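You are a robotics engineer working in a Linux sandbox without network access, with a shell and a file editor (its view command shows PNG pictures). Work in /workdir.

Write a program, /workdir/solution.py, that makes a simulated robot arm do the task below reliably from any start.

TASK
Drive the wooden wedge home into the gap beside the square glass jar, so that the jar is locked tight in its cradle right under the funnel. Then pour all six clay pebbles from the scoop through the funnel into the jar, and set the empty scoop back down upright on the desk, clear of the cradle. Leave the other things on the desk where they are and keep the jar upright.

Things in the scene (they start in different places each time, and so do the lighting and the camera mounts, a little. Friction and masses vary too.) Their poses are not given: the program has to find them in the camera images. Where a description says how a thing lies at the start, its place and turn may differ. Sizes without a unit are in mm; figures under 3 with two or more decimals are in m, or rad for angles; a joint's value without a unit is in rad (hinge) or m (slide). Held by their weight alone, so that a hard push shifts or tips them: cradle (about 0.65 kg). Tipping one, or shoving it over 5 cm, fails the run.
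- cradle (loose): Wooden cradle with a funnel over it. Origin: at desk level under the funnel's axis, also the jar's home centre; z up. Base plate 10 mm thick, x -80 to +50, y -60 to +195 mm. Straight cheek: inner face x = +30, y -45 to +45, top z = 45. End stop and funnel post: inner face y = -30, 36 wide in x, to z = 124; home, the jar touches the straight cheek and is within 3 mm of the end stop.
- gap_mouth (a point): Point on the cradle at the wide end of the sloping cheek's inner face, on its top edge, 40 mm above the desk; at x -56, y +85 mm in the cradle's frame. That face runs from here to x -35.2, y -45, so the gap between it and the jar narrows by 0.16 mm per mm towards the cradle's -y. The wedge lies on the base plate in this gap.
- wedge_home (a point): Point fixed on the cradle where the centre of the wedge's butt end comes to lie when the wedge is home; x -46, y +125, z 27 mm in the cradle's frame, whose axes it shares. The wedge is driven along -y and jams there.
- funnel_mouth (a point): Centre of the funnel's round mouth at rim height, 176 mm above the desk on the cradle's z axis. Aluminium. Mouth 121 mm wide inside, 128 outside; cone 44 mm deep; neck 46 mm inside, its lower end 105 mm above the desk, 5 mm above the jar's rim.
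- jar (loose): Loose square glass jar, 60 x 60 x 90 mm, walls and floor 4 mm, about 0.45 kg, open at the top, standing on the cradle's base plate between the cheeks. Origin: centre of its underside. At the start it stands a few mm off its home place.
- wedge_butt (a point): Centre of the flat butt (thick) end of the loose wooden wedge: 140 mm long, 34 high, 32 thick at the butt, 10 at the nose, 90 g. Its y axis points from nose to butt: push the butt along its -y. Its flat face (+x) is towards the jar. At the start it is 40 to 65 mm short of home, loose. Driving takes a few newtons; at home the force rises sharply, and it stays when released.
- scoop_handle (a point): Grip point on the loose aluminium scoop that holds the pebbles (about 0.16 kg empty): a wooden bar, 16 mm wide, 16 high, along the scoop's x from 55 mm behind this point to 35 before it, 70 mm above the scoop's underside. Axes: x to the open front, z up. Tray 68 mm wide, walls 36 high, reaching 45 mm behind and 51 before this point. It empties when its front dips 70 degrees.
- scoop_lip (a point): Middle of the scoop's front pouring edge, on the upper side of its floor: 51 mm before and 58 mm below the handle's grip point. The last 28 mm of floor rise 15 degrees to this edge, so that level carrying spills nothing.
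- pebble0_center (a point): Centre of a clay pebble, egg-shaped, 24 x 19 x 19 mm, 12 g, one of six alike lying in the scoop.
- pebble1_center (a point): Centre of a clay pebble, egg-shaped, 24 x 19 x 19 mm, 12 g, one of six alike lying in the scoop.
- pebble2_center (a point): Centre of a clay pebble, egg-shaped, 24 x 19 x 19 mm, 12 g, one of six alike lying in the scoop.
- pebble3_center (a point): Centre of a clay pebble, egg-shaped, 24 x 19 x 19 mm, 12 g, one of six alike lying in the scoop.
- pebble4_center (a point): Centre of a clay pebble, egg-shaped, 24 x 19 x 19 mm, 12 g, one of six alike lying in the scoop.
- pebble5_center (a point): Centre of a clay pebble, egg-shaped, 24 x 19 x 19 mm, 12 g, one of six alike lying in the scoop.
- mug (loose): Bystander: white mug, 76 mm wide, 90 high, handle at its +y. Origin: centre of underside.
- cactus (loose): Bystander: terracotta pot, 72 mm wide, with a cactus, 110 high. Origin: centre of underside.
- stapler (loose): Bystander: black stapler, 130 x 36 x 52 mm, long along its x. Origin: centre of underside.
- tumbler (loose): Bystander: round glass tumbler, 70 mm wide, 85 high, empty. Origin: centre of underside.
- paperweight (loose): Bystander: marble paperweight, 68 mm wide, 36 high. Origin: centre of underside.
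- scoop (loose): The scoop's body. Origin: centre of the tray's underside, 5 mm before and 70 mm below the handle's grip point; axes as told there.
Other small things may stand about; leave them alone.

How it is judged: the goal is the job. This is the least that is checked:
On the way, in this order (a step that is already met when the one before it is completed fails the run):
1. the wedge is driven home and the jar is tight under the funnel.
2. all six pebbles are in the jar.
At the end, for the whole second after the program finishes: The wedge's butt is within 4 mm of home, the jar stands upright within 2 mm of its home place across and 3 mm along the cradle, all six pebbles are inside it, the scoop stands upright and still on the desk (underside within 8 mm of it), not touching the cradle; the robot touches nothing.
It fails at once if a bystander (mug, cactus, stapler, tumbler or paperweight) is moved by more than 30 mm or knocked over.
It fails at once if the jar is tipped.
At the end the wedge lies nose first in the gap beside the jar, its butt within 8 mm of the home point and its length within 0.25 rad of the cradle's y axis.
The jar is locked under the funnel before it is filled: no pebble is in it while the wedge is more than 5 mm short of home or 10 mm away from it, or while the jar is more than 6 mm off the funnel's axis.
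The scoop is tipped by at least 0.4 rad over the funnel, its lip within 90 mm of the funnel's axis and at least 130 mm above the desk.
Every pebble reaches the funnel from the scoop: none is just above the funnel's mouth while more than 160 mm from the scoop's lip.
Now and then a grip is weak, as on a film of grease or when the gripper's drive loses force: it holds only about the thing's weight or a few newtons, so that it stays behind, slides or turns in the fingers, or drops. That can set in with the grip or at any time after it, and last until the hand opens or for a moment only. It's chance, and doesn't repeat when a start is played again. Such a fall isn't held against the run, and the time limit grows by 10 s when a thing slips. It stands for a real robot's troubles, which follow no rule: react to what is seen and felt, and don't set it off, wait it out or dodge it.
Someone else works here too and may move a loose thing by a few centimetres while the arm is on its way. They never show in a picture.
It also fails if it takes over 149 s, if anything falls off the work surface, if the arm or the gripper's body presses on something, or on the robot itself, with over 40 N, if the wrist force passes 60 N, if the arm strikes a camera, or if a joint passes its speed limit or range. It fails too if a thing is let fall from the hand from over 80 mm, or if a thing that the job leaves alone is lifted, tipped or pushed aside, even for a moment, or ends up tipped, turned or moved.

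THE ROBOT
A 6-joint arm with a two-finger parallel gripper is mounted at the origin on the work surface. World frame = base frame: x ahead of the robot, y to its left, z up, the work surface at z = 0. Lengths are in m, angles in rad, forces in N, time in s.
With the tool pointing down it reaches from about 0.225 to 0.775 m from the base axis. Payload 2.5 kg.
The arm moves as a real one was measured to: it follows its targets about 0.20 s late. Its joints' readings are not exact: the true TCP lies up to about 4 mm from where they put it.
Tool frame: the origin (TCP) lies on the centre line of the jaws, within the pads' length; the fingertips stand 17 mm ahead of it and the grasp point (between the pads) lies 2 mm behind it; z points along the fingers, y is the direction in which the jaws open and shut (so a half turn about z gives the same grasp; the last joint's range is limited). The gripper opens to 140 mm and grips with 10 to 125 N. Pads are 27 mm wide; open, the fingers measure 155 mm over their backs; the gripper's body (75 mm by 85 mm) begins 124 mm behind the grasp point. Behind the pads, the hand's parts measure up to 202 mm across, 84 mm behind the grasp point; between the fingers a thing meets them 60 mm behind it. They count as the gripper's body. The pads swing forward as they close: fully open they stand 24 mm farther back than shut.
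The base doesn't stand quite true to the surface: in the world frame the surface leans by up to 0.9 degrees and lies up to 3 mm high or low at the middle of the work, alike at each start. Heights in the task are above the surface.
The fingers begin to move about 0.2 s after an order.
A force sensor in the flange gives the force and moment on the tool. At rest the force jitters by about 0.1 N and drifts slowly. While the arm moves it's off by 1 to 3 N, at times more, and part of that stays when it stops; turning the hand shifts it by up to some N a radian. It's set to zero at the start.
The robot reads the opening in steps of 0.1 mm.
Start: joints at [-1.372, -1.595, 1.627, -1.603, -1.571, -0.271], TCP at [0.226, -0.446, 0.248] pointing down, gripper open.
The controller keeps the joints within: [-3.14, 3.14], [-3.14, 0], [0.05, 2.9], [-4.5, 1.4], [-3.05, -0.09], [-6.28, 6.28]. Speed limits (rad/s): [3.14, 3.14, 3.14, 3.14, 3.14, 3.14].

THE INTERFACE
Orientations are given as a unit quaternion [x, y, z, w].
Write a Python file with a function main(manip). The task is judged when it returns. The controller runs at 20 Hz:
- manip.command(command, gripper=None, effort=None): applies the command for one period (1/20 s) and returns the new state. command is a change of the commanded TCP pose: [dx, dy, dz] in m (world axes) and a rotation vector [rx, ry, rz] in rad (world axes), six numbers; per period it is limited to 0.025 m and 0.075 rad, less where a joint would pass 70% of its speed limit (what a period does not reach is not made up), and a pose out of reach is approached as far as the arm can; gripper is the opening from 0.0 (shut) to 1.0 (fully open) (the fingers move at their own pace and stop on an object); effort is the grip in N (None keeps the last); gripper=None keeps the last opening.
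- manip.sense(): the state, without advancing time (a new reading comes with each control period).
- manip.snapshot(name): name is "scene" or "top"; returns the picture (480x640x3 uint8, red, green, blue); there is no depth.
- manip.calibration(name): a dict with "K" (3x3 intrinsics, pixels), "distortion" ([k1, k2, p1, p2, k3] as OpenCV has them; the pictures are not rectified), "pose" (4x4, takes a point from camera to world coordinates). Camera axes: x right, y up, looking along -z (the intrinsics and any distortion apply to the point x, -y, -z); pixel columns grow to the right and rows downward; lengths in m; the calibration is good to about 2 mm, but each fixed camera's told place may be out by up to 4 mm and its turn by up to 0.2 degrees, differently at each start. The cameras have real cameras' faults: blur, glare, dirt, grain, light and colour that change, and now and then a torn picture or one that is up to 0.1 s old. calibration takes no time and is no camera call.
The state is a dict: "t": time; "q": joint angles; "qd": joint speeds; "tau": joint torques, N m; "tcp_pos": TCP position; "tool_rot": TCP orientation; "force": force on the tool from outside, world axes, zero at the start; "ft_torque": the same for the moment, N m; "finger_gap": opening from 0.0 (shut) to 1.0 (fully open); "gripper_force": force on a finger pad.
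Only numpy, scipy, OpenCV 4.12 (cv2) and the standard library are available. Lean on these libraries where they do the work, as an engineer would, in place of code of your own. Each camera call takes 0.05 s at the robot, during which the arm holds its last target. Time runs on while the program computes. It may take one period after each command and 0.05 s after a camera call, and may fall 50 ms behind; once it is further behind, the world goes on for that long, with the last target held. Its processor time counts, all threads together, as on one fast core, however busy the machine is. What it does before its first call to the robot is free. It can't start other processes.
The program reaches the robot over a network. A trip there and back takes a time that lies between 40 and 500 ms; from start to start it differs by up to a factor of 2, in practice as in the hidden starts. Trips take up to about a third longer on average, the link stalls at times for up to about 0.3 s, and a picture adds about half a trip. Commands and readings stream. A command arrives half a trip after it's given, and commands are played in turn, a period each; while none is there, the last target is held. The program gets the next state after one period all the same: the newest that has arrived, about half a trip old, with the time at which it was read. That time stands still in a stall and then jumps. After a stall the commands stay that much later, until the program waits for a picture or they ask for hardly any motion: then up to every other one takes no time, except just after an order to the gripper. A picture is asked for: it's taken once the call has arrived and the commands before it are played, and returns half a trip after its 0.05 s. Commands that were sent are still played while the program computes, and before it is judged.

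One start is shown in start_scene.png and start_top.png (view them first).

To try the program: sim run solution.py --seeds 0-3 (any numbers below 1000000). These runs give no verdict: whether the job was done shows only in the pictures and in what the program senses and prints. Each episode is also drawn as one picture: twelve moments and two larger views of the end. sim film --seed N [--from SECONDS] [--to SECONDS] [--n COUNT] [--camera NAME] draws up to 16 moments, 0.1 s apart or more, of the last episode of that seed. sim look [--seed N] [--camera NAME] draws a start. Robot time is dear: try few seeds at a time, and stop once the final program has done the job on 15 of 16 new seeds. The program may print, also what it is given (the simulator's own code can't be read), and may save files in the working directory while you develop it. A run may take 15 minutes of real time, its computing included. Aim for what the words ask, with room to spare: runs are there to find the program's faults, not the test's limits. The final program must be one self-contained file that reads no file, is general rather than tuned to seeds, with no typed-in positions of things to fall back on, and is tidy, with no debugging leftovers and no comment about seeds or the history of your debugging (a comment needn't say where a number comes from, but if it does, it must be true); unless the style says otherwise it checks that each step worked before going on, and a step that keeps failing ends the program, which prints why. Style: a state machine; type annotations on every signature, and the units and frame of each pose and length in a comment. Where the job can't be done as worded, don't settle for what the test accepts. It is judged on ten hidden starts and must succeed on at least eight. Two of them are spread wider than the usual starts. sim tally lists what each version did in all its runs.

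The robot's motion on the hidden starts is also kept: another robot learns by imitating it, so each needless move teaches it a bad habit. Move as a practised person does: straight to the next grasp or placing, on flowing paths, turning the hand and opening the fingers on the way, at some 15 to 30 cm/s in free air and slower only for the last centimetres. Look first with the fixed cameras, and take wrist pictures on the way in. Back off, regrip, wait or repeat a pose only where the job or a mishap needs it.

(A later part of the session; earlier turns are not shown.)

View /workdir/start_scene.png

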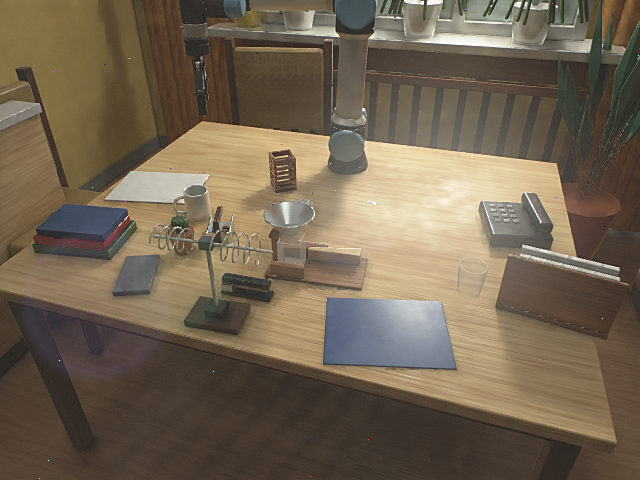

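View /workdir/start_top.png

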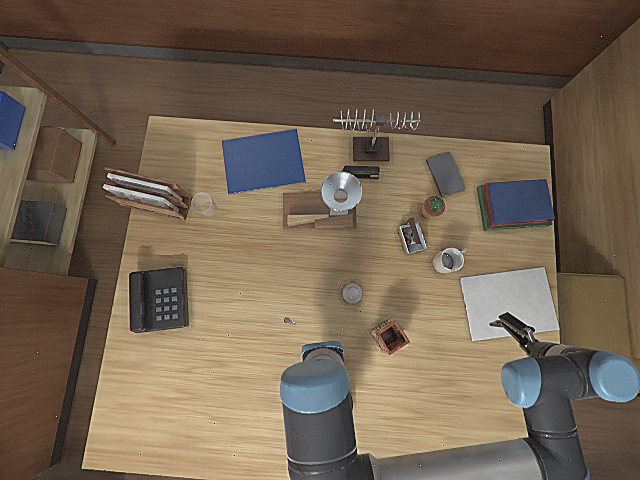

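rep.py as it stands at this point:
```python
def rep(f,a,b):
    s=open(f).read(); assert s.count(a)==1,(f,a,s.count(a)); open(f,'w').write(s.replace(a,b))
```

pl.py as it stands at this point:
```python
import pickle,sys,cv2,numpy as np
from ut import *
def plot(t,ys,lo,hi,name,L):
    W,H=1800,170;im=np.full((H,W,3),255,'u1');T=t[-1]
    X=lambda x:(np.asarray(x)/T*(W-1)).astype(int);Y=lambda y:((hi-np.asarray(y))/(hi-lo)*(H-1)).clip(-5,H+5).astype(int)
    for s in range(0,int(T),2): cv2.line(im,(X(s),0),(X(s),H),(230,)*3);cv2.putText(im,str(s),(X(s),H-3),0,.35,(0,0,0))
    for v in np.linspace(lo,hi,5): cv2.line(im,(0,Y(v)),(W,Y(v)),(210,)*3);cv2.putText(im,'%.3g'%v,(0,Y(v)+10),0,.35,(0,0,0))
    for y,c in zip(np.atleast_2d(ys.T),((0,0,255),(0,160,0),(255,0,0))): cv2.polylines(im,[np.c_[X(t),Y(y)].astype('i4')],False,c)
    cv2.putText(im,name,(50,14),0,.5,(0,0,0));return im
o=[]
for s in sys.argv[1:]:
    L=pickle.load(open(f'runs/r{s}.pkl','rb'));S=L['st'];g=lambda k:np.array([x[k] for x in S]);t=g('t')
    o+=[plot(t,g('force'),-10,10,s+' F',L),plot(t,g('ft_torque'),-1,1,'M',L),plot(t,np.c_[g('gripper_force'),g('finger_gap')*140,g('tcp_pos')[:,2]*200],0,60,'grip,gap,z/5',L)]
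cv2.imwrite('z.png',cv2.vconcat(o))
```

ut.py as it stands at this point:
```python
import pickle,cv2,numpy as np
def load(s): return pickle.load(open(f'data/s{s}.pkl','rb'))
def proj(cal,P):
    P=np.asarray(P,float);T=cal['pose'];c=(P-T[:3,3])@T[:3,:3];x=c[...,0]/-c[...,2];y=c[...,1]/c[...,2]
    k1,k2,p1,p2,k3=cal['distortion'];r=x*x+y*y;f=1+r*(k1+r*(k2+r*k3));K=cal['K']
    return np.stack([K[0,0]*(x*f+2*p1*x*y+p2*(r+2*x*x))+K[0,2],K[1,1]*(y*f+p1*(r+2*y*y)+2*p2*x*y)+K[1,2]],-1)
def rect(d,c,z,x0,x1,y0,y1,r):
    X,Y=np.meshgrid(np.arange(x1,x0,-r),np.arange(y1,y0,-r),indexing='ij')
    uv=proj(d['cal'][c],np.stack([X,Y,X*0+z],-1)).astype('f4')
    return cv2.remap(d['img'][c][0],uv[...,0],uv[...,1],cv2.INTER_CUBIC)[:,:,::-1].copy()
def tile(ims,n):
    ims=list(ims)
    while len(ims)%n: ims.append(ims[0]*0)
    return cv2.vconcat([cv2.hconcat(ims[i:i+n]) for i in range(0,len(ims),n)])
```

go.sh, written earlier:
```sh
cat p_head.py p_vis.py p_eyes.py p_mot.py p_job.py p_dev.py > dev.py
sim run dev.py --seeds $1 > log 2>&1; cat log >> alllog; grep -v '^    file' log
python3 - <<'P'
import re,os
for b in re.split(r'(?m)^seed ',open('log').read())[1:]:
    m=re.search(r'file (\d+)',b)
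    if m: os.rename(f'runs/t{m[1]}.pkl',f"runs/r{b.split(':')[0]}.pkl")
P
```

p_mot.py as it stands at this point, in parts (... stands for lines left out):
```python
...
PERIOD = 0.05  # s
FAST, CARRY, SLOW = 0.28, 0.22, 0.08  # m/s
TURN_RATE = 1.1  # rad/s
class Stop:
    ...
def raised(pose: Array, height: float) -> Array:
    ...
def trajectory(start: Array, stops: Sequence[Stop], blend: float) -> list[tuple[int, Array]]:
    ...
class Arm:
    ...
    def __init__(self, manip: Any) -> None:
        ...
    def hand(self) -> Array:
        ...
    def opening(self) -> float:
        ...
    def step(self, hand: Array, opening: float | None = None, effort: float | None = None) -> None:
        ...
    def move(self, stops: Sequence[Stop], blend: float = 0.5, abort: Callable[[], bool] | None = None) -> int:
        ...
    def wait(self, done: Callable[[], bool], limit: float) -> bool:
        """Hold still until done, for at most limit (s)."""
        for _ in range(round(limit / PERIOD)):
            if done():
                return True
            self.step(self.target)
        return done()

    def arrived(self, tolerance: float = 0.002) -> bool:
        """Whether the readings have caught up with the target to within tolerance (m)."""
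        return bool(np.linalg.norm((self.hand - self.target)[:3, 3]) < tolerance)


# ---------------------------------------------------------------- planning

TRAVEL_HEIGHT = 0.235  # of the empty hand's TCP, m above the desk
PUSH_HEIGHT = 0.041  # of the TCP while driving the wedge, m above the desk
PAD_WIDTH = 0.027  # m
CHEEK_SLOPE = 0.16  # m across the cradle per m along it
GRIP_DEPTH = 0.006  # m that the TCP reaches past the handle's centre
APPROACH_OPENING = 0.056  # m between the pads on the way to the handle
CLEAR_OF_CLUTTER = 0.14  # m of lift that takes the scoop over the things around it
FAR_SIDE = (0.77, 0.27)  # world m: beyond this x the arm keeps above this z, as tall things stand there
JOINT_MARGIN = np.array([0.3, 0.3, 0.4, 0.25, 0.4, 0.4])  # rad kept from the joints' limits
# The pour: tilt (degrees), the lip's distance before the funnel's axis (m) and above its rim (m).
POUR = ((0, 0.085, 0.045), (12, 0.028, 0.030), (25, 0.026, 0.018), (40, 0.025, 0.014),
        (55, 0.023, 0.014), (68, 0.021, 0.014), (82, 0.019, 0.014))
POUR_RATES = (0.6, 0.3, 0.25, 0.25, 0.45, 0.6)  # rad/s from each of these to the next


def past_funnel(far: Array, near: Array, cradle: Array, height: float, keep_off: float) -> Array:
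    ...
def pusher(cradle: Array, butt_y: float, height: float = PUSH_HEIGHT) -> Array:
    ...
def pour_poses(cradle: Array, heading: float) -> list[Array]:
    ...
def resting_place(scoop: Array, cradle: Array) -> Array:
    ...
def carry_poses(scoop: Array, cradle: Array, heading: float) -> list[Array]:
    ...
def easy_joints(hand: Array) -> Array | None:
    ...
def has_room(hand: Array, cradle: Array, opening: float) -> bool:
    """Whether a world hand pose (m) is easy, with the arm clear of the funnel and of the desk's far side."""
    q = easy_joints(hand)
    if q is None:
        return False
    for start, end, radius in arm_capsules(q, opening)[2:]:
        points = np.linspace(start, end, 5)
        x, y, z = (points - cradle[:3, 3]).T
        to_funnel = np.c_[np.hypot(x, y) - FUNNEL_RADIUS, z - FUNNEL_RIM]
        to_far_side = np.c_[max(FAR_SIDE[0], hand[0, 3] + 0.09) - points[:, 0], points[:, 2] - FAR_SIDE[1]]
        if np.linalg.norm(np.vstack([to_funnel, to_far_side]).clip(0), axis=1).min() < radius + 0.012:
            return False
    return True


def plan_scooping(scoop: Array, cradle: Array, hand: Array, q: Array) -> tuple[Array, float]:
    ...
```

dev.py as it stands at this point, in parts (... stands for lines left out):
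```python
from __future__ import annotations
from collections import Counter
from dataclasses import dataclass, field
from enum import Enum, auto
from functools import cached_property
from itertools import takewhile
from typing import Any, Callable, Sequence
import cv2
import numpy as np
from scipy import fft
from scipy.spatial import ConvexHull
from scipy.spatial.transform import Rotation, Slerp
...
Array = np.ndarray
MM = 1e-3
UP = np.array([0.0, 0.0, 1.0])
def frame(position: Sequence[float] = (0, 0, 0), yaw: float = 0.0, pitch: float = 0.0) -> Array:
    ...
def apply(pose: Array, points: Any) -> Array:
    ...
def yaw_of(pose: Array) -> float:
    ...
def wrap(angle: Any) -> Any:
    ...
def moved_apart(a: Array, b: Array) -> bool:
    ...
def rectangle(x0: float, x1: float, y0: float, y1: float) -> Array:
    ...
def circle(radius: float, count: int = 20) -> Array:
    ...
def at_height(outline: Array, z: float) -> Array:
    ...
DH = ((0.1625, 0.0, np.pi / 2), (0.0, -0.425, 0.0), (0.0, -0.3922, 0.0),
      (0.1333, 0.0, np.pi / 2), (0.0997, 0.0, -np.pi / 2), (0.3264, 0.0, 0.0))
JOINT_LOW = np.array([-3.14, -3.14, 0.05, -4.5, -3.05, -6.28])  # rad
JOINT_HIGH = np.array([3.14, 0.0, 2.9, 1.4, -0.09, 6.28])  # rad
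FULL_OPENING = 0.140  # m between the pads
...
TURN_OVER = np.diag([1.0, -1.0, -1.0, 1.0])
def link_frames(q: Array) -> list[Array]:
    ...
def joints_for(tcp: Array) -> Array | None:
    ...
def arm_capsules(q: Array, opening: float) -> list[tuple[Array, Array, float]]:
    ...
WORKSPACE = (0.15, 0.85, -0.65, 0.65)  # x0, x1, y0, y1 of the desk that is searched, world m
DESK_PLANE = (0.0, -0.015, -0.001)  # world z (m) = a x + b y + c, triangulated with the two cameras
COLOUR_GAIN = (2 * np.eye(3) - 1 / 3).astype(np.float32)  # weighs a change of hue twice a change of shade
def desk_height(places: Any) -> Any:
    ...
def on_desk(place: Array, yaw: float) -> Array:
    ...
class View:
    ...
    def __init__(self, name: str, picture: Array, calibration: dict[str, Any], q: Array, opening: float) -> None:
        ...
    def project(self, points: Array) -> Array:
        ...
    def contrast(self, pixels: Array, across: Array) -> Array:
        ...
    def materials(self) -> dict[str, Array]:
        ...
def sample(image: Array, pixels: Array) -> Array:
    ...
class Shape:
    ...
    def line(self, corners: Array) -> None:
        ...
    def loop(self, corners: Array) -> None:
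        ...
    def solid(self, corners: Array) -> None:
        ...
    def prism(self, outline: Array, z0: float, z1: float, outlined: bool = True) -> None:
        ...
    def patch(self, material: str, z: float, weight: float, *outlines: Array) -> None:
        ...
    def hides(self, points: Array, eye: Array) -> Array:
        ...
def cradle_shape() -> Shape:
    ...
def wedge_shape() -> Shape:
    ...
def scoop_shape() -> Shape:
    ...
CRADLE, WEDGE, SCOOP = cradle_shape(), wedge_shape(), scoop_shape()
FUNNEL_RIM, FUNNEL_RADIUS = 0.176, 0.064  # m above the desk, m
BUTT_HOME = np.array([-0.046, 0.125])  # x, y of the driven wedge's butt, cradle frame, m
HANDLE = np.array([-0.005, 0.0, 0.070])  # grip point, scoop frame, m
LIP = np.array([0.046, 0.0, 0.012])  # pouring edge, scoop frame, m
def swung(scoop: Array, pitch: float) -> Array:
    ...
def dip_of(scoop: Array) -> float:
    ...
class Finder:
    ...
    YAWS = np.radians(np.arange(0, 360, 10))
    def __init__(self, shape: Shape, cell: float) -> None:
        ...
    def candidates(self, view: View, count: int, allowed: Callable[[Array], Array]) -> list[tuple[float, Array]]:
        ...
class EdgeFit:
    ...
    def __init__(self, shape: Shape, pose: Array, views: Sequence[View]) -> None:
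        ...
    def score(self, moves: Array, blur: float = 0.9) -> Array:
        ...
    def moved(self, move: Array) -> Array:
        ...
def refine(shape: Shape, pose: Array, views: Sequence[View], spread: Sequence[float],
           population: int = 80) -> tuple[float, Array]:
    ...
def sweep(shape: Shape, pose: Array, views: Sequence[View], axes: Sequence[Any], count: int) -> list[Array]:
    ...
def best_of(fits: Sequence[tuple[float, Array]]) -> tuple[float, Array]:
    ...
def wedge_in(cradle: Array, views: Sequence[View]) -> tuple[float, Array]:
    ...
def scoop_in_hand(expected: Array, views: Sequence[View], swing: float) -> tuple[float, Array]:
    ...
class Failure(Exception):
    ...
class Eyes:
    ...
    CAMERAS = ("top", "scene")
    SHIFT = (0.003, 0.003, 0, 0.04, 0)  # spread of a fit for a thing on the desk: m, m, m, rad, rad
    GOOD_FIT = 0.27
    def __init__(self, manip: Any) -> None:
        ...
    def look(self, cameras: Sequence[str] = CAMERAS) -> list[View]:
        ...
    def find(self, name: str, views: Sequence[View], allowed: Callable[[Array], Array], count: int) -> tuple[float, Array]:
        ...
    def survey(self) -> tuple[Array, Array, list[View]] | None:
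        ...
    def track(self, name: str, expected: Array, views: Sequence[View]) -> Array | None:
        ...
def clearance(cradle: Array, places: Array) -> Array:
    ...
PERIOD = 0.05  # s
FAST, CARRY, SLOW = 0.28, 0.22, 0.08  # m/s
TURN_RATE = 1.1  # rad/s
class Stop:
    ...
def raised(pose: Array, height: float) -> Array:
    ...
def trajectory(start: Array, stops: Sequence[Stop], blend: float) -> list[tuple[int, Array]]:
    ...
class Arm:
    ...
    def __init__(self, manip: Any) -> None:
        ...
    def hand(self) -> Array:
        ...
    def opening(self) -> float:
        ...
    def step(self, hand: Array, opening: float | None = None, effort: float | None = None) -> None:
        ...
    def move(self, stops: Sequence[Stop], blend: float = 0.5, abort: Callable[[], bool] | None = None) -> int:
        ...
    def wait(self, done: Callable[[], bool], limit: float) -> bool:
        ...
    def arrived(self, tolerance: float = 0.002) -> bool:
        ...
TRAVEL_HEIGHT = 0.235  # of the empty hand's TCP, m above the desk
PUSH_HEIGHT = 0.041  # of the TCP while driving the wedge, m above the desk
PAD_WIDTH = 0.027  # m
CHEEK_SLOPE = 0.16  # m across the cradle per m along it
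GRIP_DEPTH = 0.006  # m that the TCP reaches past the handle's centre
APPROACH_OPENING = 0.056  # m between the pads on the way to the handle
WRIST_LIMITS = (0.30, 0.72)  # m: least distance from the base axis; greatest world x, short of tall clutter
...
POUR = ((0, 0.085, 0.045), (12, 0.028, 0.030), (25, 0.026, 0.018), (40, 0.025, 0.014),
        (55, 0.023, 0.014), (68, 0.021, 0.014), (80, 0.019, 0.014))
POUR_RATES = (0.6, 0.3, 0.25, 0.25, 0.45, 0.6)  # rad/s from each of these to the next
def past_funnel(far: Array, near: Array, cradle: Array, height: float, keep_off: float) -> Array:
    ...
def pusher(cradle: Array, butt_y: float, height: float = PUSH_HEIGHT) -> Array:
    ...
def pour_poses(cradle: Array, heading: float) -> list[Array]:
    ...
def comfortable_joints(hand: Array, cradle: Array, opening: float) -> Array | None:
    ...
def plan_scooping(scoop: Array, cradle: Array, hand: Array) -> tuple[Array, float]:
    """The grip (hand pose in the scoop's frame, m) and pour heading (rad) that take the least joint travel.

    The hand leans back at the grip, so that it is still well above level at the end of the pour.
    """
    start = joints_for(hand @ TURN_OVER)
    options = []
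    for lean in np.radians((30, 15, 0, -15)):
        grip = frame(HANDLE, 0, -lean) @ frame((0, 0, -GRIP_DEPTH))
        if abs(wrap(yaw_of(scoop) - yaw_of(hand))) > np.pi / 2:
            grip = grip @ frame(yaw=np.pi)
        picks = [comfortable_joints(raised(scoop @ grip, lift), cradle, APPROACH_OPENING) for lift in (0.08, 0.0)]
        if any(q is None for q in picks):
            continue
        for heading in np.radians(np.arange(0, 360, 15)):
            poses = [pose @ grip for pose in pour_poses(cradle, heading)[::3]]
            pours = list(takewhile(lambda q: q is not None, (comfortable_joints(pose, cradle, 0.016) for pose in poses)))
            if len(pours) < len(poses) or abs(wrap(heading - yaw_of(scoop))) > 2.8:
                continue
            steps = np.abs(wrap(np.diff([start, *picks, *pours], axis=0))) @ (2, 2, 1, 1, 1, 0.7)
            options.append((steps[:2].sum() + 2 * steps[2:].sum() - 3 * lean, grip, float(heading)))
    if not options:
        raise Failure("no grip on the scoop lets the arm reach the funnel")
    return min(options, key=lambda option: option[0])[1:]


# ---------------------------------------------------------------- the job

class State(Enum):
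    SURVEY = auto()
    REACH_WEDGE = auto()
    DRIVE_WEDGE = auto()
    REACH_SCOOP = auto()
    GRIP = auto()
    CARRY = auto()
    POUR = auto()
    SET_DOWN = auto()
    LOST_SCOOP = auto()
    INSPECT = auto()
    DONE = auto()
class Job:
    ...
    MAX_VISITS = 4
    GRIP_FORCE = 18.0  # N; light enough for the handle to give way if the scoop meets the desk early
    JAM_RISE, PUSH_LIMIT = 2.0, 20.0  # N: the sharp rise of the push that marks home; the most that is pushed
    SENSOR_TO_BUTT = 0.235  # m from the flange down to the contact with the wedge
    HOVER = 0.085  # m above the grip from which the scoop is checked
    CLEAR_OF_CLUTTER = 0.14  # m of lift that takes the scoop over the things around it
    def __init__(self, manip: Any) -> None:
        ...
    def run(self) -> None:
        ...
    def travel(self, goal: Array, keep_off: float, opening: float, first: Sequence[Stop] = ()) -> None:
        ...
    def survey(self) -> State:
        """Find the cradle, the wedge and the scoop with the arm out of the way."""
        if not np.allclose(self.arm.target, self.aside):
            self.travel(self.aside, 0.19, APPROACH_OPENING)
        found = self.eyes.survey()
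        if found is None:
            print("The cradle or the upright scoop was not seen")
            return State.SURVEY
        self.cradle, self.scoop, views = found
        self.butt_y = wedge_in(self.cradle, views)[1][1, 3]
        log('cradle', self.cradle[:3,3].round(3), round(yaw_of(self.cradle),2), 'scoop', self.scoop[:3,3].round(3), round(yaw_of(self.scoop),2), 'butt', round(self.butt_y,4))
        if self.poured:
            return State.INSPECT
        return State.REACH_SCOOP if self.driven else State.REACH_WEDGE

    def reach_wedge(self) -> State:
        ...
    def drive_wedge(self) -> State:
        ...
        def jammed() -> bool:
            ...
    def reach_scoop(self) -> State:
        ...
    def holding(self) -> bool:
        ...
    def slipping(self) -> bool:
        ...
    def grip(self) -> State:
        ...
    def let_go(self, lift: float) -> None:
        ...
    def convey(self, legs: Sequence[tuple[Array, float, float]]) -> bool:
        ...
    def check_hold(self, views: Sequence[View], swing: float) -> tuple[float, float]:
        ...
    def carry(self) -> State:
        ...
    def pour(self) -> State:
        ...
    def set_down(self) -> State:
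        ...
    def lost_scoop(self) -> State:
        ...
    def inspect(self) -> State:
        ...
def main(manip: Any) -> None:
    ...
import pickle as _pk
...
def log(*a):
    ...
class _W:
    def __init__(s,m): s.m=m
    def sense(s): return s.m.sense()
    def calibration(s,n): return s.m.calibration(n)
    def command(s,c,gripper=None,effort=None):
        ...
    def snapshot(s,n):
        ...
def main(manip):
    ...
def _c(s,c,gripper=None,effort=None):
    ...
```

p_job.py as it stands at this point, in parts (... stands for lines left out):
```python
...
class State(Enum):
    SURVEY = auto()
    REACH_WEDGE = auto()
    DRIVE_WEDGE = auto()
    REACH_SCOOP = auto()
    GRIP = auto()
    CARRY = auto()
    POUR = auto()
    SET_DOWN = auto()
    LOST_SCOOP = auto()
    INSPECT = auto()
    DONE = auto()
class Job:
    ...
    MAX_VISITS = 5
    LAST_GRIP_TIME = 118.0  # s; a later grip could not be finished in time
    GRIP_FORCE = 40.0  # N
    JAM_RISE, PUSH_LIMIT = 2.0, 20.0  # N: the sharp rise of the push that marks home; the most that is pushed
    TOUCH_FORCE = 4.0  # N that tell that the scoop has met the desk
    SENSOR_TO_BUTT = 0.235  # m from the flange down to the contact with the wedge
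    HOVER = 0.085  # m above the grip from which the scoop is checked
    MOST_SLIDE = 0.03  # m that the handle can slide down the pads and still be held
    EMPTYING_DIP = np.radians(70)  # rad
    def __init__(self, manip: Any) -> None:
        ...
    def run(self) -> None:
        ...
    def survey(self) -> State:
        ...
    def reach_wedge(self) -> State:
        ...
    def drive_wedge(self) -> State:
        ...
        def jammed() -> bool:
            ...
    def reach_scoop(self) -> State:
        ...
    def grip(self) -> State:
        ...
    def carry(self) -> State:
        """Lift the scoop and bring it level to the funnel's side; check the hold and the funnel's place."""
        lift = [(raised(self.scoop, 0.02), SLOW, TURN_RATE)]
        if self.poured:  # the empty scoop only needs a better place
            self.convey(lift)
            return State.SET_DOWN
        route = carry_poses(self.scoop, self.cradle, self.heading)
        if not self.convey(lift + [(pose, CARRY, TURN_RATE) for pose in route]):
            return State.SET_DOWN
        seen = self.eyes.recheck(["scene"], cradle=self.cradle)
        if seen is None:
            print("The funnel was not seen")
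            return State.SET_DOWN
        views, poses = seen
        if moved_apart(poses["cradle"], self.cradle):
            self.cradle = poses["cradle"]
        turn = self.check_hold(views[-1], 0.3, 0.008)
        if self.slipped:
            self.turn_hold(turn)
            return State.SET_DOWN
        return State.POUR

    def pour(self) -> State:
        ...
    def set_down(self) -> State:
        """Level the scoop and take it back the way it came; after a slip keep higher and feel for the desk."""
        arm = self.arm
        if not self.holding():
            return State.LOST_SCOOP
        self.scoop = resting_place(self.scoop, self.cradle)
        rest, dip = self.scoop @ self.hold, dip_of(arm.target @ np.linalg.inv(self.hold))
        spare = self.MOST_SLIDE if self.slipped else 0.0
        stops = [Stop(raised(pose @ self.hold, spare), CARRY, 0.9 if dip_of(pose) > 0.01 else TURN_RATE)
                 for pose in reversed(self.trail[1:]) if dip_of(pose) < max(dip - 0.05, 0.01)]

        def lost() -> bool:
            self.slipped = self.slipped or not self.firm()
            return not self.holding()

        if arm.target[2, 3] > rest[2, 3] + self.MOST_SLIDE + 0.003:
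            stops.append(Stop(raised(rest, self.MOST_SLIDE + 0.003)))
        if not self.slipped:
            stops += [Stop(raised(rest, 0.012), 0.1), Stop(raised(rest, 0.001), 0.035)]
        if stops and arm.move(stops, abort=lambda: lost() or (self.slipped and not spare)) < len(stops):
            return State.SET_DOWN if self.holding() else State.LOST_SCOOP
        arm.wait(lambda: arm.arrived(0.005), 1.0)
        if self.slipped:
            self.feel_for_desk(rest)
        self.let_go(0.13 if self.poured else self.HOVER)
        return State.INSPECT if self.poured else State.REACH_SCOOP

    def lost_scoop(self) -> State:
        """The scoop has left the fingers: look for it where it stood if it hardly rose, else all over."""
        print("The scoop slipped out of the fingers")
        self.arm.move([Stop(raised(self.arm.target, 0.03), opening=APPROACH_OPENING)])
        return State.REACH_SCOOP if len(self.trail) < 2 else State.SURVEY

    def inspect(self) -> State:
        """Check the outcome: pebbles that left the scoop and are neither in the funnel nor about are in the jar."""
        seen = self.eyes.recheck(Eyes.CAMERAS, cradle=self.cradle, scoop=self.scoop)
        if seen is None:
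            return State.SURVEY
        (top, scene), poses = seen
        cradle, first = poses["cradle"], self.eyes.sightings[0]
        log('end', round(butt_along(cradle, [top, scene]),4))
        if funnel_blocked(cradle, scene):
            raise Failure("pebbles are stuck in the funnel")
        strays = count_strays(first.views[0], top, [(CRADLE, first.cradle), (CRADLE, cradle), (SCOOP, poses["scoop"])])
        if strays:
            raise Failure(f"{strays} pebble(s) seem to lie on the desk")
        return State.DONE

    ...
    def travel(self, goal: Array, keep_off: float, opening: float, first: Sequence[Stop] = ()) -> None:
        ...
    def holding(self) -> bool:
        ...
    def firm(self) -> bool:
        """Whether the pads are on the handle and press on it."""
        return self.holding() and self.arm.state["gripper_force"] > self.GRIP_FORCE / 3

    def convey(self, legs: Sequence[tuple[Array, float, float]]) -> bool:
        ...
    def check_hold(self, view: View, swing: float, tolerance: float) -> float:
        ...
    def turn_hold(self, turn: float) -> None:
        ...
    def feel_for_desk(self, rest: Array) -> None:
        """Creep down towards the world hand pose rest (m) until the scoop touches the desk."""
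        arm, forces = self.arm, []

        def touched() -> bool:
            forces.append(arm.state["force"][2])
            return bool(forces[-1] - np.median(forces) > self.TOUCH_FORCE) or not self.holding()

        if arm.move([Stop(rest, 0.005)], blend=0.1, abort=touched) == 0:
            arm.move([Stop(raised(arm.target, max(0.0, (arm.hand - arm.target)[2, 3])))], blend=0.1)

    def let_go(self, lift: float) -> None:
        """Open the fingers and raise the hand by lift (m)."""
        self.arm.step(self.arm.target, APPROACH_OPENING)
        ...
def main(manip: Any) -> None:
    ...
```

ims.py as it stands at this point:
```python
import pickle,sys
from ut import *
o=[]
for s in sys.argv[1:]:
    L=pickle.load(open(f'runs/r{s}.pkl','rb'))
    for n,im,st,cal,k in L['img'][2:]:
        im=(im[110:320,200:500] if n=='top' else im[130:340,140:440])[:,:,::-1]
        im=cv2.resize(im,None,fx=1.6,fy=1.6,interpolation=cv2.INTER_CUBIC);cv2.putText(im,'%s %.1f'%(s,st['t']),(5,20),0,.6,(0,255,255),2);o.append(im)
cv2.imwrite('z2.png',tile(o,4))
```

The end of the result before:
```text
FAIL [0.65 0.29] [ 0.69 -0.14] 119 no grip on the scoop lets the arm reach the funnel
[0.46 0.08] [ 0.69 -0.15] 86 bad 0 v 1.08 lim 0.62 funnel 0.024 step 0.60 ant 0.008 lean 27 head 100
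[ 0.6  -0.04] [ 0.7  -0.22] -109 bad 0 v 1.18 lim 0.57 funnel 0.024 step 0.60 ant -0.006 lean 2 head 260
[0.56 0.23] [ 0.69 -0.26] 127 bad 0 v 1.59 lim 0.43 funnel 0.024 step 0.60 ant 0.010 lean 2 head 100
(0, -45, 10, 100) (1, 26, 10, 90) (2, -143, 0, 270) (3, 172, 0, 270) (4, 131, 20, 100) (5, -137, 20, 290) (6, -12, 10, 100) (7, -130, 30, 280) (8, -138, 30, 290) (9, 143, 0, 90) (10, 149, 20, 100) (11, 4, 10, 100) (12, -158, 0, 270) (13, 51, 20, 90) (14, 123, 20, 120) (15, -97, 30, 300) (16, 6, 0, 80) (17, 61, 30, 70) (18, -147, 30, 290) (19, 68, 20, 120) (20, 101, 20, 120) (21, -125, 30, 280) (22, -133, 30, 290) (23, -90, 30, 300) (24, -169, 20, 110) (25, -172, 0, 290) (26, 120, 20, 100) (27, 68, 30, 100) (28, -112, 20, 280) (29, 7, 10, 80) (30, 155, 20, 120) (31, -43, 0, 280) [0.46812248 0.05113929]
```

```bash
cd /workdir; python3 - <<'E'
from rep import rep
rep('p_mot.py',"""    for start, end, radius in arm_capsules(q, opening)[2:]:
""","""    if min(link[2, 3] for link in link_frames(q)[3:6]) < LOWEST_WRIST:
        return False
    for start, end, radius in arm_capsules(q, opening)[2:]:
""")
rep('p_mot.py',"JOINT_MARGIN =","LOWEST_WRIST = 0.25  # world z (m) that the wrist's joints stay above\nJOINT_MARGIN =")
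rep('p_mot.py',"clear of the funnel and of the desk's far side","clear of the funnel and of things on the desk")
E
OMP_NUM_THREADS=1 python3 kin.py 1 | grep FAIL
cat >> p_dev.py <<'E'
_cmd=_W.command;_F={'n':0}
def _c(s,c,gripper=None,effort=None):
    names=[a[0] for _,_,a in _L['log'] if a[0].isupper()]
    k=len(_L['st'])-[i for i,_,a in _L['log'] if a[0].isupper()][-1]
    if names[-1]=='SET_DOWN' and names.count('CARRY')==1 and 5<k<=20: c=np.array(c);c[2]-=.001
    if names[-1]=='REACH_SCOOP' and names.count('CARRY')==1 and _F['n']<15: c=np.array(c);c[2]+=.001;_F['n']+=1
    r=_cmd(s,c,gripper,effort)
    if names.count('CARRY')==1 and 'SET_DOWN' in names and _F['n']==0: r=dict(r,tcp_pos=r['tcp_pos']+[0,0,.015])
    if (names[-1]=='CARRY' and names.count('CARRY')==1 and k>45) or (names[-1]=='POUR' and names.count('POUR')==1 and k>45): r=dict(r,gripper_force=2.)
    return r
_W.command=_c
E
bash go.sh 25-26; cp p_dev0.py p_dev.py; python3 pl.py 25 26
```

View /workdir/z.png

```text
FAIL [0.65 0.29] [ 0.69 -0.14] 119 no grip on the scoop lets the arm reach the funnel
seed 25: ran (88.72 s, 1.68 s of it while the program computed)
  peaks (forces smoothed over 0.04 s; joint_speed as a share of its limit): {'wrist_N': 31.17, 'joint_speed': 0.34}
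    0.0 SURVEY
    1.9 cradle [ 0.464  0.187 -0.004] -0.09 scoop [ 0.624 -0.228  0.002] -3.01 butt 0.1725
    1.9 REACH_WEDGE
    6.6 track cradle 0.5 0.49 [-0.1  0.2  0. ] -0.01
    6.7 DRIVE_WEDGE
    10.0 jam True -0.0097 [3.6]
    10.0 REACH_SCOOP
    10.0 plan 0 290
    15.4 track cradle 0.52 0.51 [ 0.9 -5.8  0. ] 0.024
    15.4 track scoop 0.42 0.43 [-0.5 -1.9  0. ] -0.027
    15.4 butt 0.1231
    15.4 GRIP
    17.4 CARRY
    The grip has weakened
    19.7 SET_DOWN
    28.8 REACH_SCOOP
    28.8 plan 0 290
    31.1 track cradle 0.51 0.51 [0.1 0.1 0. ] 0.003
    31.1 track scoop 0.42 0.43 [ 0.8 -1.5  0. ] -0.032
    31.1 butt 0.1255
    31.1 GRIP
    33.0 CARRY
    The grip has weakened
    33.3 SET_DOWN
    36.0 REACH_SCOOP
    36.0 plan 0 290
    38.5 track cradle 0.52 0.51 [-0.2 -0.1  0. ] -0.005
    38.5 track scoop 0.42 0.43 [ 0.2 -1.2  0. ] -0.007
    38.5 butt 0.1259
    38.5 GRIP
    40.5 CARRY
    45.3 track cradle 0.49 0.49 [-0.3  0.3  0. ] -0.007
    45.4 hold 0.51 [-1.  -3.5  3.7] -0.4
    45.4 POUR
    The grip has weakened
    48.7 hold 0.48 [-5.7  6.5  4.3] -4.9
    48.7 SET_DOWN
    62.2 REACH_SCOOP
    62.2 plan 0 290
    64.5 track cradle 0.51 0.51 [0.2 0.  0. ] 0.004
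    64.5 track scoop 0.41 0.43 [2.8 1.2 0. ] 0.045
    64.5 butt 0.1254
    64.5 GRIP
    66.5 CARRY
    71.3 track cradle 0.49 0.49 [-0.6  0.2  0. ] -0.011
    71.4 hold 0.52 [-2.1 -0.   4. ] -0.6
    71.4 POUR
    77.1 hold 0.49 [-3.6  1.8  7.5] -2.1
    77.1 SET_DOWN
    85.2 INSPECT
    87.0 track cradle 0.51 0.51 [-0.1 -0.   0. ] -0.001
    87.0 track scoop 0.41 0.43 [7.5 2.  0. ] 0.027
    87.0 end 0.1252
    Done
seed 26: ran (86.29 s, 2.11 s of it while the program computed)
  peaks (forces smoothed over 0.04 s; joint_speed as a share of its limit): {'wrist_N': 34.37, 'joint_speed': 0.44}
    0.0 SURVEY
    1.7 cradle [ 0.645  0.028 -0.001] 0.13 scoop [ 0.522 -0.411  0.005] 2.1 butt 0.1734
    1.7 REACH_WEDGE
    5.9 track cradle 0.45 0.44 [-0.9 -1.   0. ] -0.0
    5.9 DRIVE_WEDGE
    9.7 jam True -0.012 [4.8]
    9.7 REACH_SCOOP
    9.7 plan 20 100
    14.9 track cradle 0.5 0.48 [ 2.4 -4.4  0. ] 0.034
    14.9 track scoop 0.53 0.52 [-0.1  0.2  0. ] -0.003
    14.9 butt 0.124
    14.9 GRIP
    16.8 CARRY
    The grip has weakened
    19.1 SET_DOWN
    28.2 REACH_SCOOP
    28.2 plan 20 100
    30.5 track cradle 0.49 0.48 [0.2 0.1 0. ] 0.002
    30.6 track scoop 0.54 0.52 [0.9 0.2 0. ] -0.005
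    30.6 butt 0.124
    30.6 GRIP
    32.5 CARRY
    The grip has weakened
    33.7 SET_DOWN
    33.7 LOST_SCOOP
    The scoop slipped out of the fingers
    34.3 SURVEY
    38.1 cradle [ 0.648  0.023 -0.001] 0.17 scoop [ 0.524 -0.412  0.005] 2.08 butt 0.1238
    38.1 REACH_SCOOP
    38.1 plan 20 100
    41.3 track cradle 0.49 0.49 [-1.1 -0.3  0. ] -0.012
    41.4 track scoop 0.54 0.53 [0.2 0.4 0. ] -0.008
    41.4 butt 0.1238
    41.4 GRIP
    43.3 CARRY
    47.0 track cradle 0.47 0.46 [-0.9 -0.5  0. ] -0.011
    47.0 hold 0.58 [-1.8 -3.2  4.9] -0.2
    47.0 POUR
    The grip has weakened
    50.3 hold 0.59 [-1.7  2.   4.8] -2.6
    50.3 SET_DOWN
    62.5 REACH_SCOOP
    62.5 plan 20 100
    64.8 track cradle 0.49 0.49 [-0.1 -0.1  0. ] -0.001
    64.8 track scoop 0.56 0.53 [1.3 0.8 0. ] -0.027
    64.8 butt 0.1236
    64.8 GRIP
    66.6 CARRY
    70.3 track cradle 0.48 0.46 [-0.8 -0.4  0. ] -0.01
    70.4 hold 0.58 [-2.8 -3.7  4.6] -0.0
    70.4 POUR
    76.3 hold 0.57 [-2.9  3.7  5.7] -0.4
    76.3 SET_DOWN
    83.0 INSPECT
    84.6 track cradle 0.49 0.49 [0.1 0.1 0. ] 0.001
    84.7 track scoop 0.56 0.53 [1.7 0.4 0. ] -0.022
    84.7 end 0.1238
    Done
2 run
```

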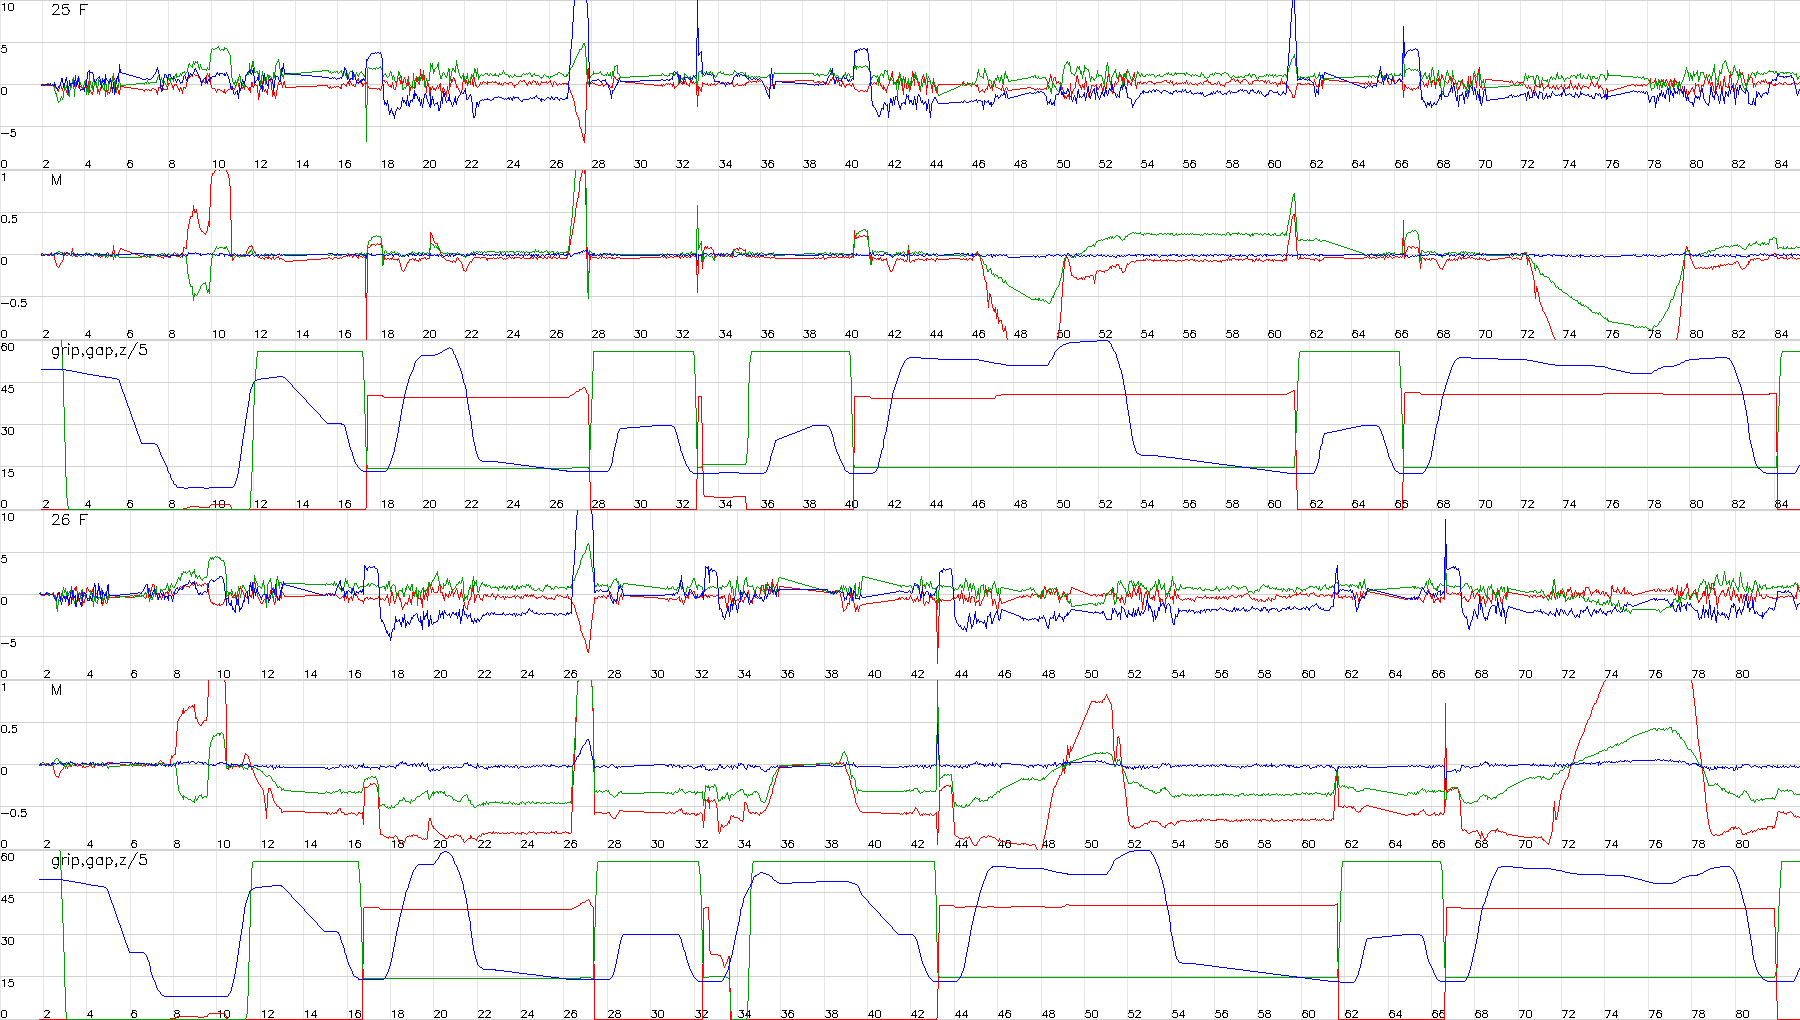

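```bash
cd /workdir; python3 - <<'E'
from rep import rep
rep('p_job.py',"> self.GRIP_FORCE / 3","> 0.75 * self.GRIP_FORCE")
rep('p_job.py',"0.3, 0.008)","0.3, 0.005)")
rep('p_job.py',"""        self.arm.move([Stop(raised(self.arm.target, 0.03), opening=APPROACH_OPENING)])
        return State.REACH_SCOOP if len(self.trail) < 2 else State.SURVEY
""","""        hand, rest = self.arm.hand, self.scoop @ self.hold
        hardly_rose = np.linalg.norm((hand - rest)[:3, 3]) < 0.08
        return State.REACH_SCOOP if hardly_rose and not self.poured else State.SURVEY
""")
rep('p_job.py',"""        arm.wait(lambda: arm.arrived(0.005), 1.0)
        if self.slipped:
""","""        if self.slipped:
""")
rep('p_job.py',"""        if arm.move([Stop(rest, 0.005)]""","""        arm.wait(arm.arrived, 1.0)
        if arm.move([Stop(rest, 0.005)]""")
rep('p_mot.py','''    def arrived(self, tolerance: float = 0.002) -> bool:
        """Whether the readings have caught up with the target to within tolerance (m)."""
        return bool(np.linalg.norm((self.hand - self.target)[:3, 3]) < tolerance)''','''    def arrived(self) -> bool:
        """Whether the readings have caught up with the target to within 5 mm."""
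        return bool(np.linalg.norm((self.hand - self.target)[:3, 3]) < 0.005)''')
rep('p_job.py',"""        if funnel_blocked""","""        if butt_along(cradle, [top, scene]) > BUTT_HOME[1] + 0.006:
            raise Failure("the wedge has not stayed home")
        if funnel_blocked""")
E
cat > cmp.py <<'E'
import pickle,sys
from ut import *
o=[]
for s in sys.argv[1:]:
    L=pickle.load(open(f'runs/r{s}.pkl','rb'));T=[x for x in L['img'] if x[0]=='top']
    a,b=[cv2.GaussianBlur(x[1][120:340,170:490],(0,0),.8) for x in(T[0],T[-1])]
    ga,gb=[cv2.cvtColor(x,cv2.COLOR_RGB2GRAY) for x in(a,b)]
    im=cv2.resize(np.dstack([gb,gb,(ga*(np.median(gb)/np.median(ga))).clip(0,255).astype('u1')]),None,fx=1.5,fy=1.5);cv2.putText(im,s,(5,20),0,.7,(0,255,255),2);o.append(im)
cv2.imwrite('z.png',tile(o,4))
E
python3 cmp.py $(seq 4 21) 25 26
```

View /workdir/z.png

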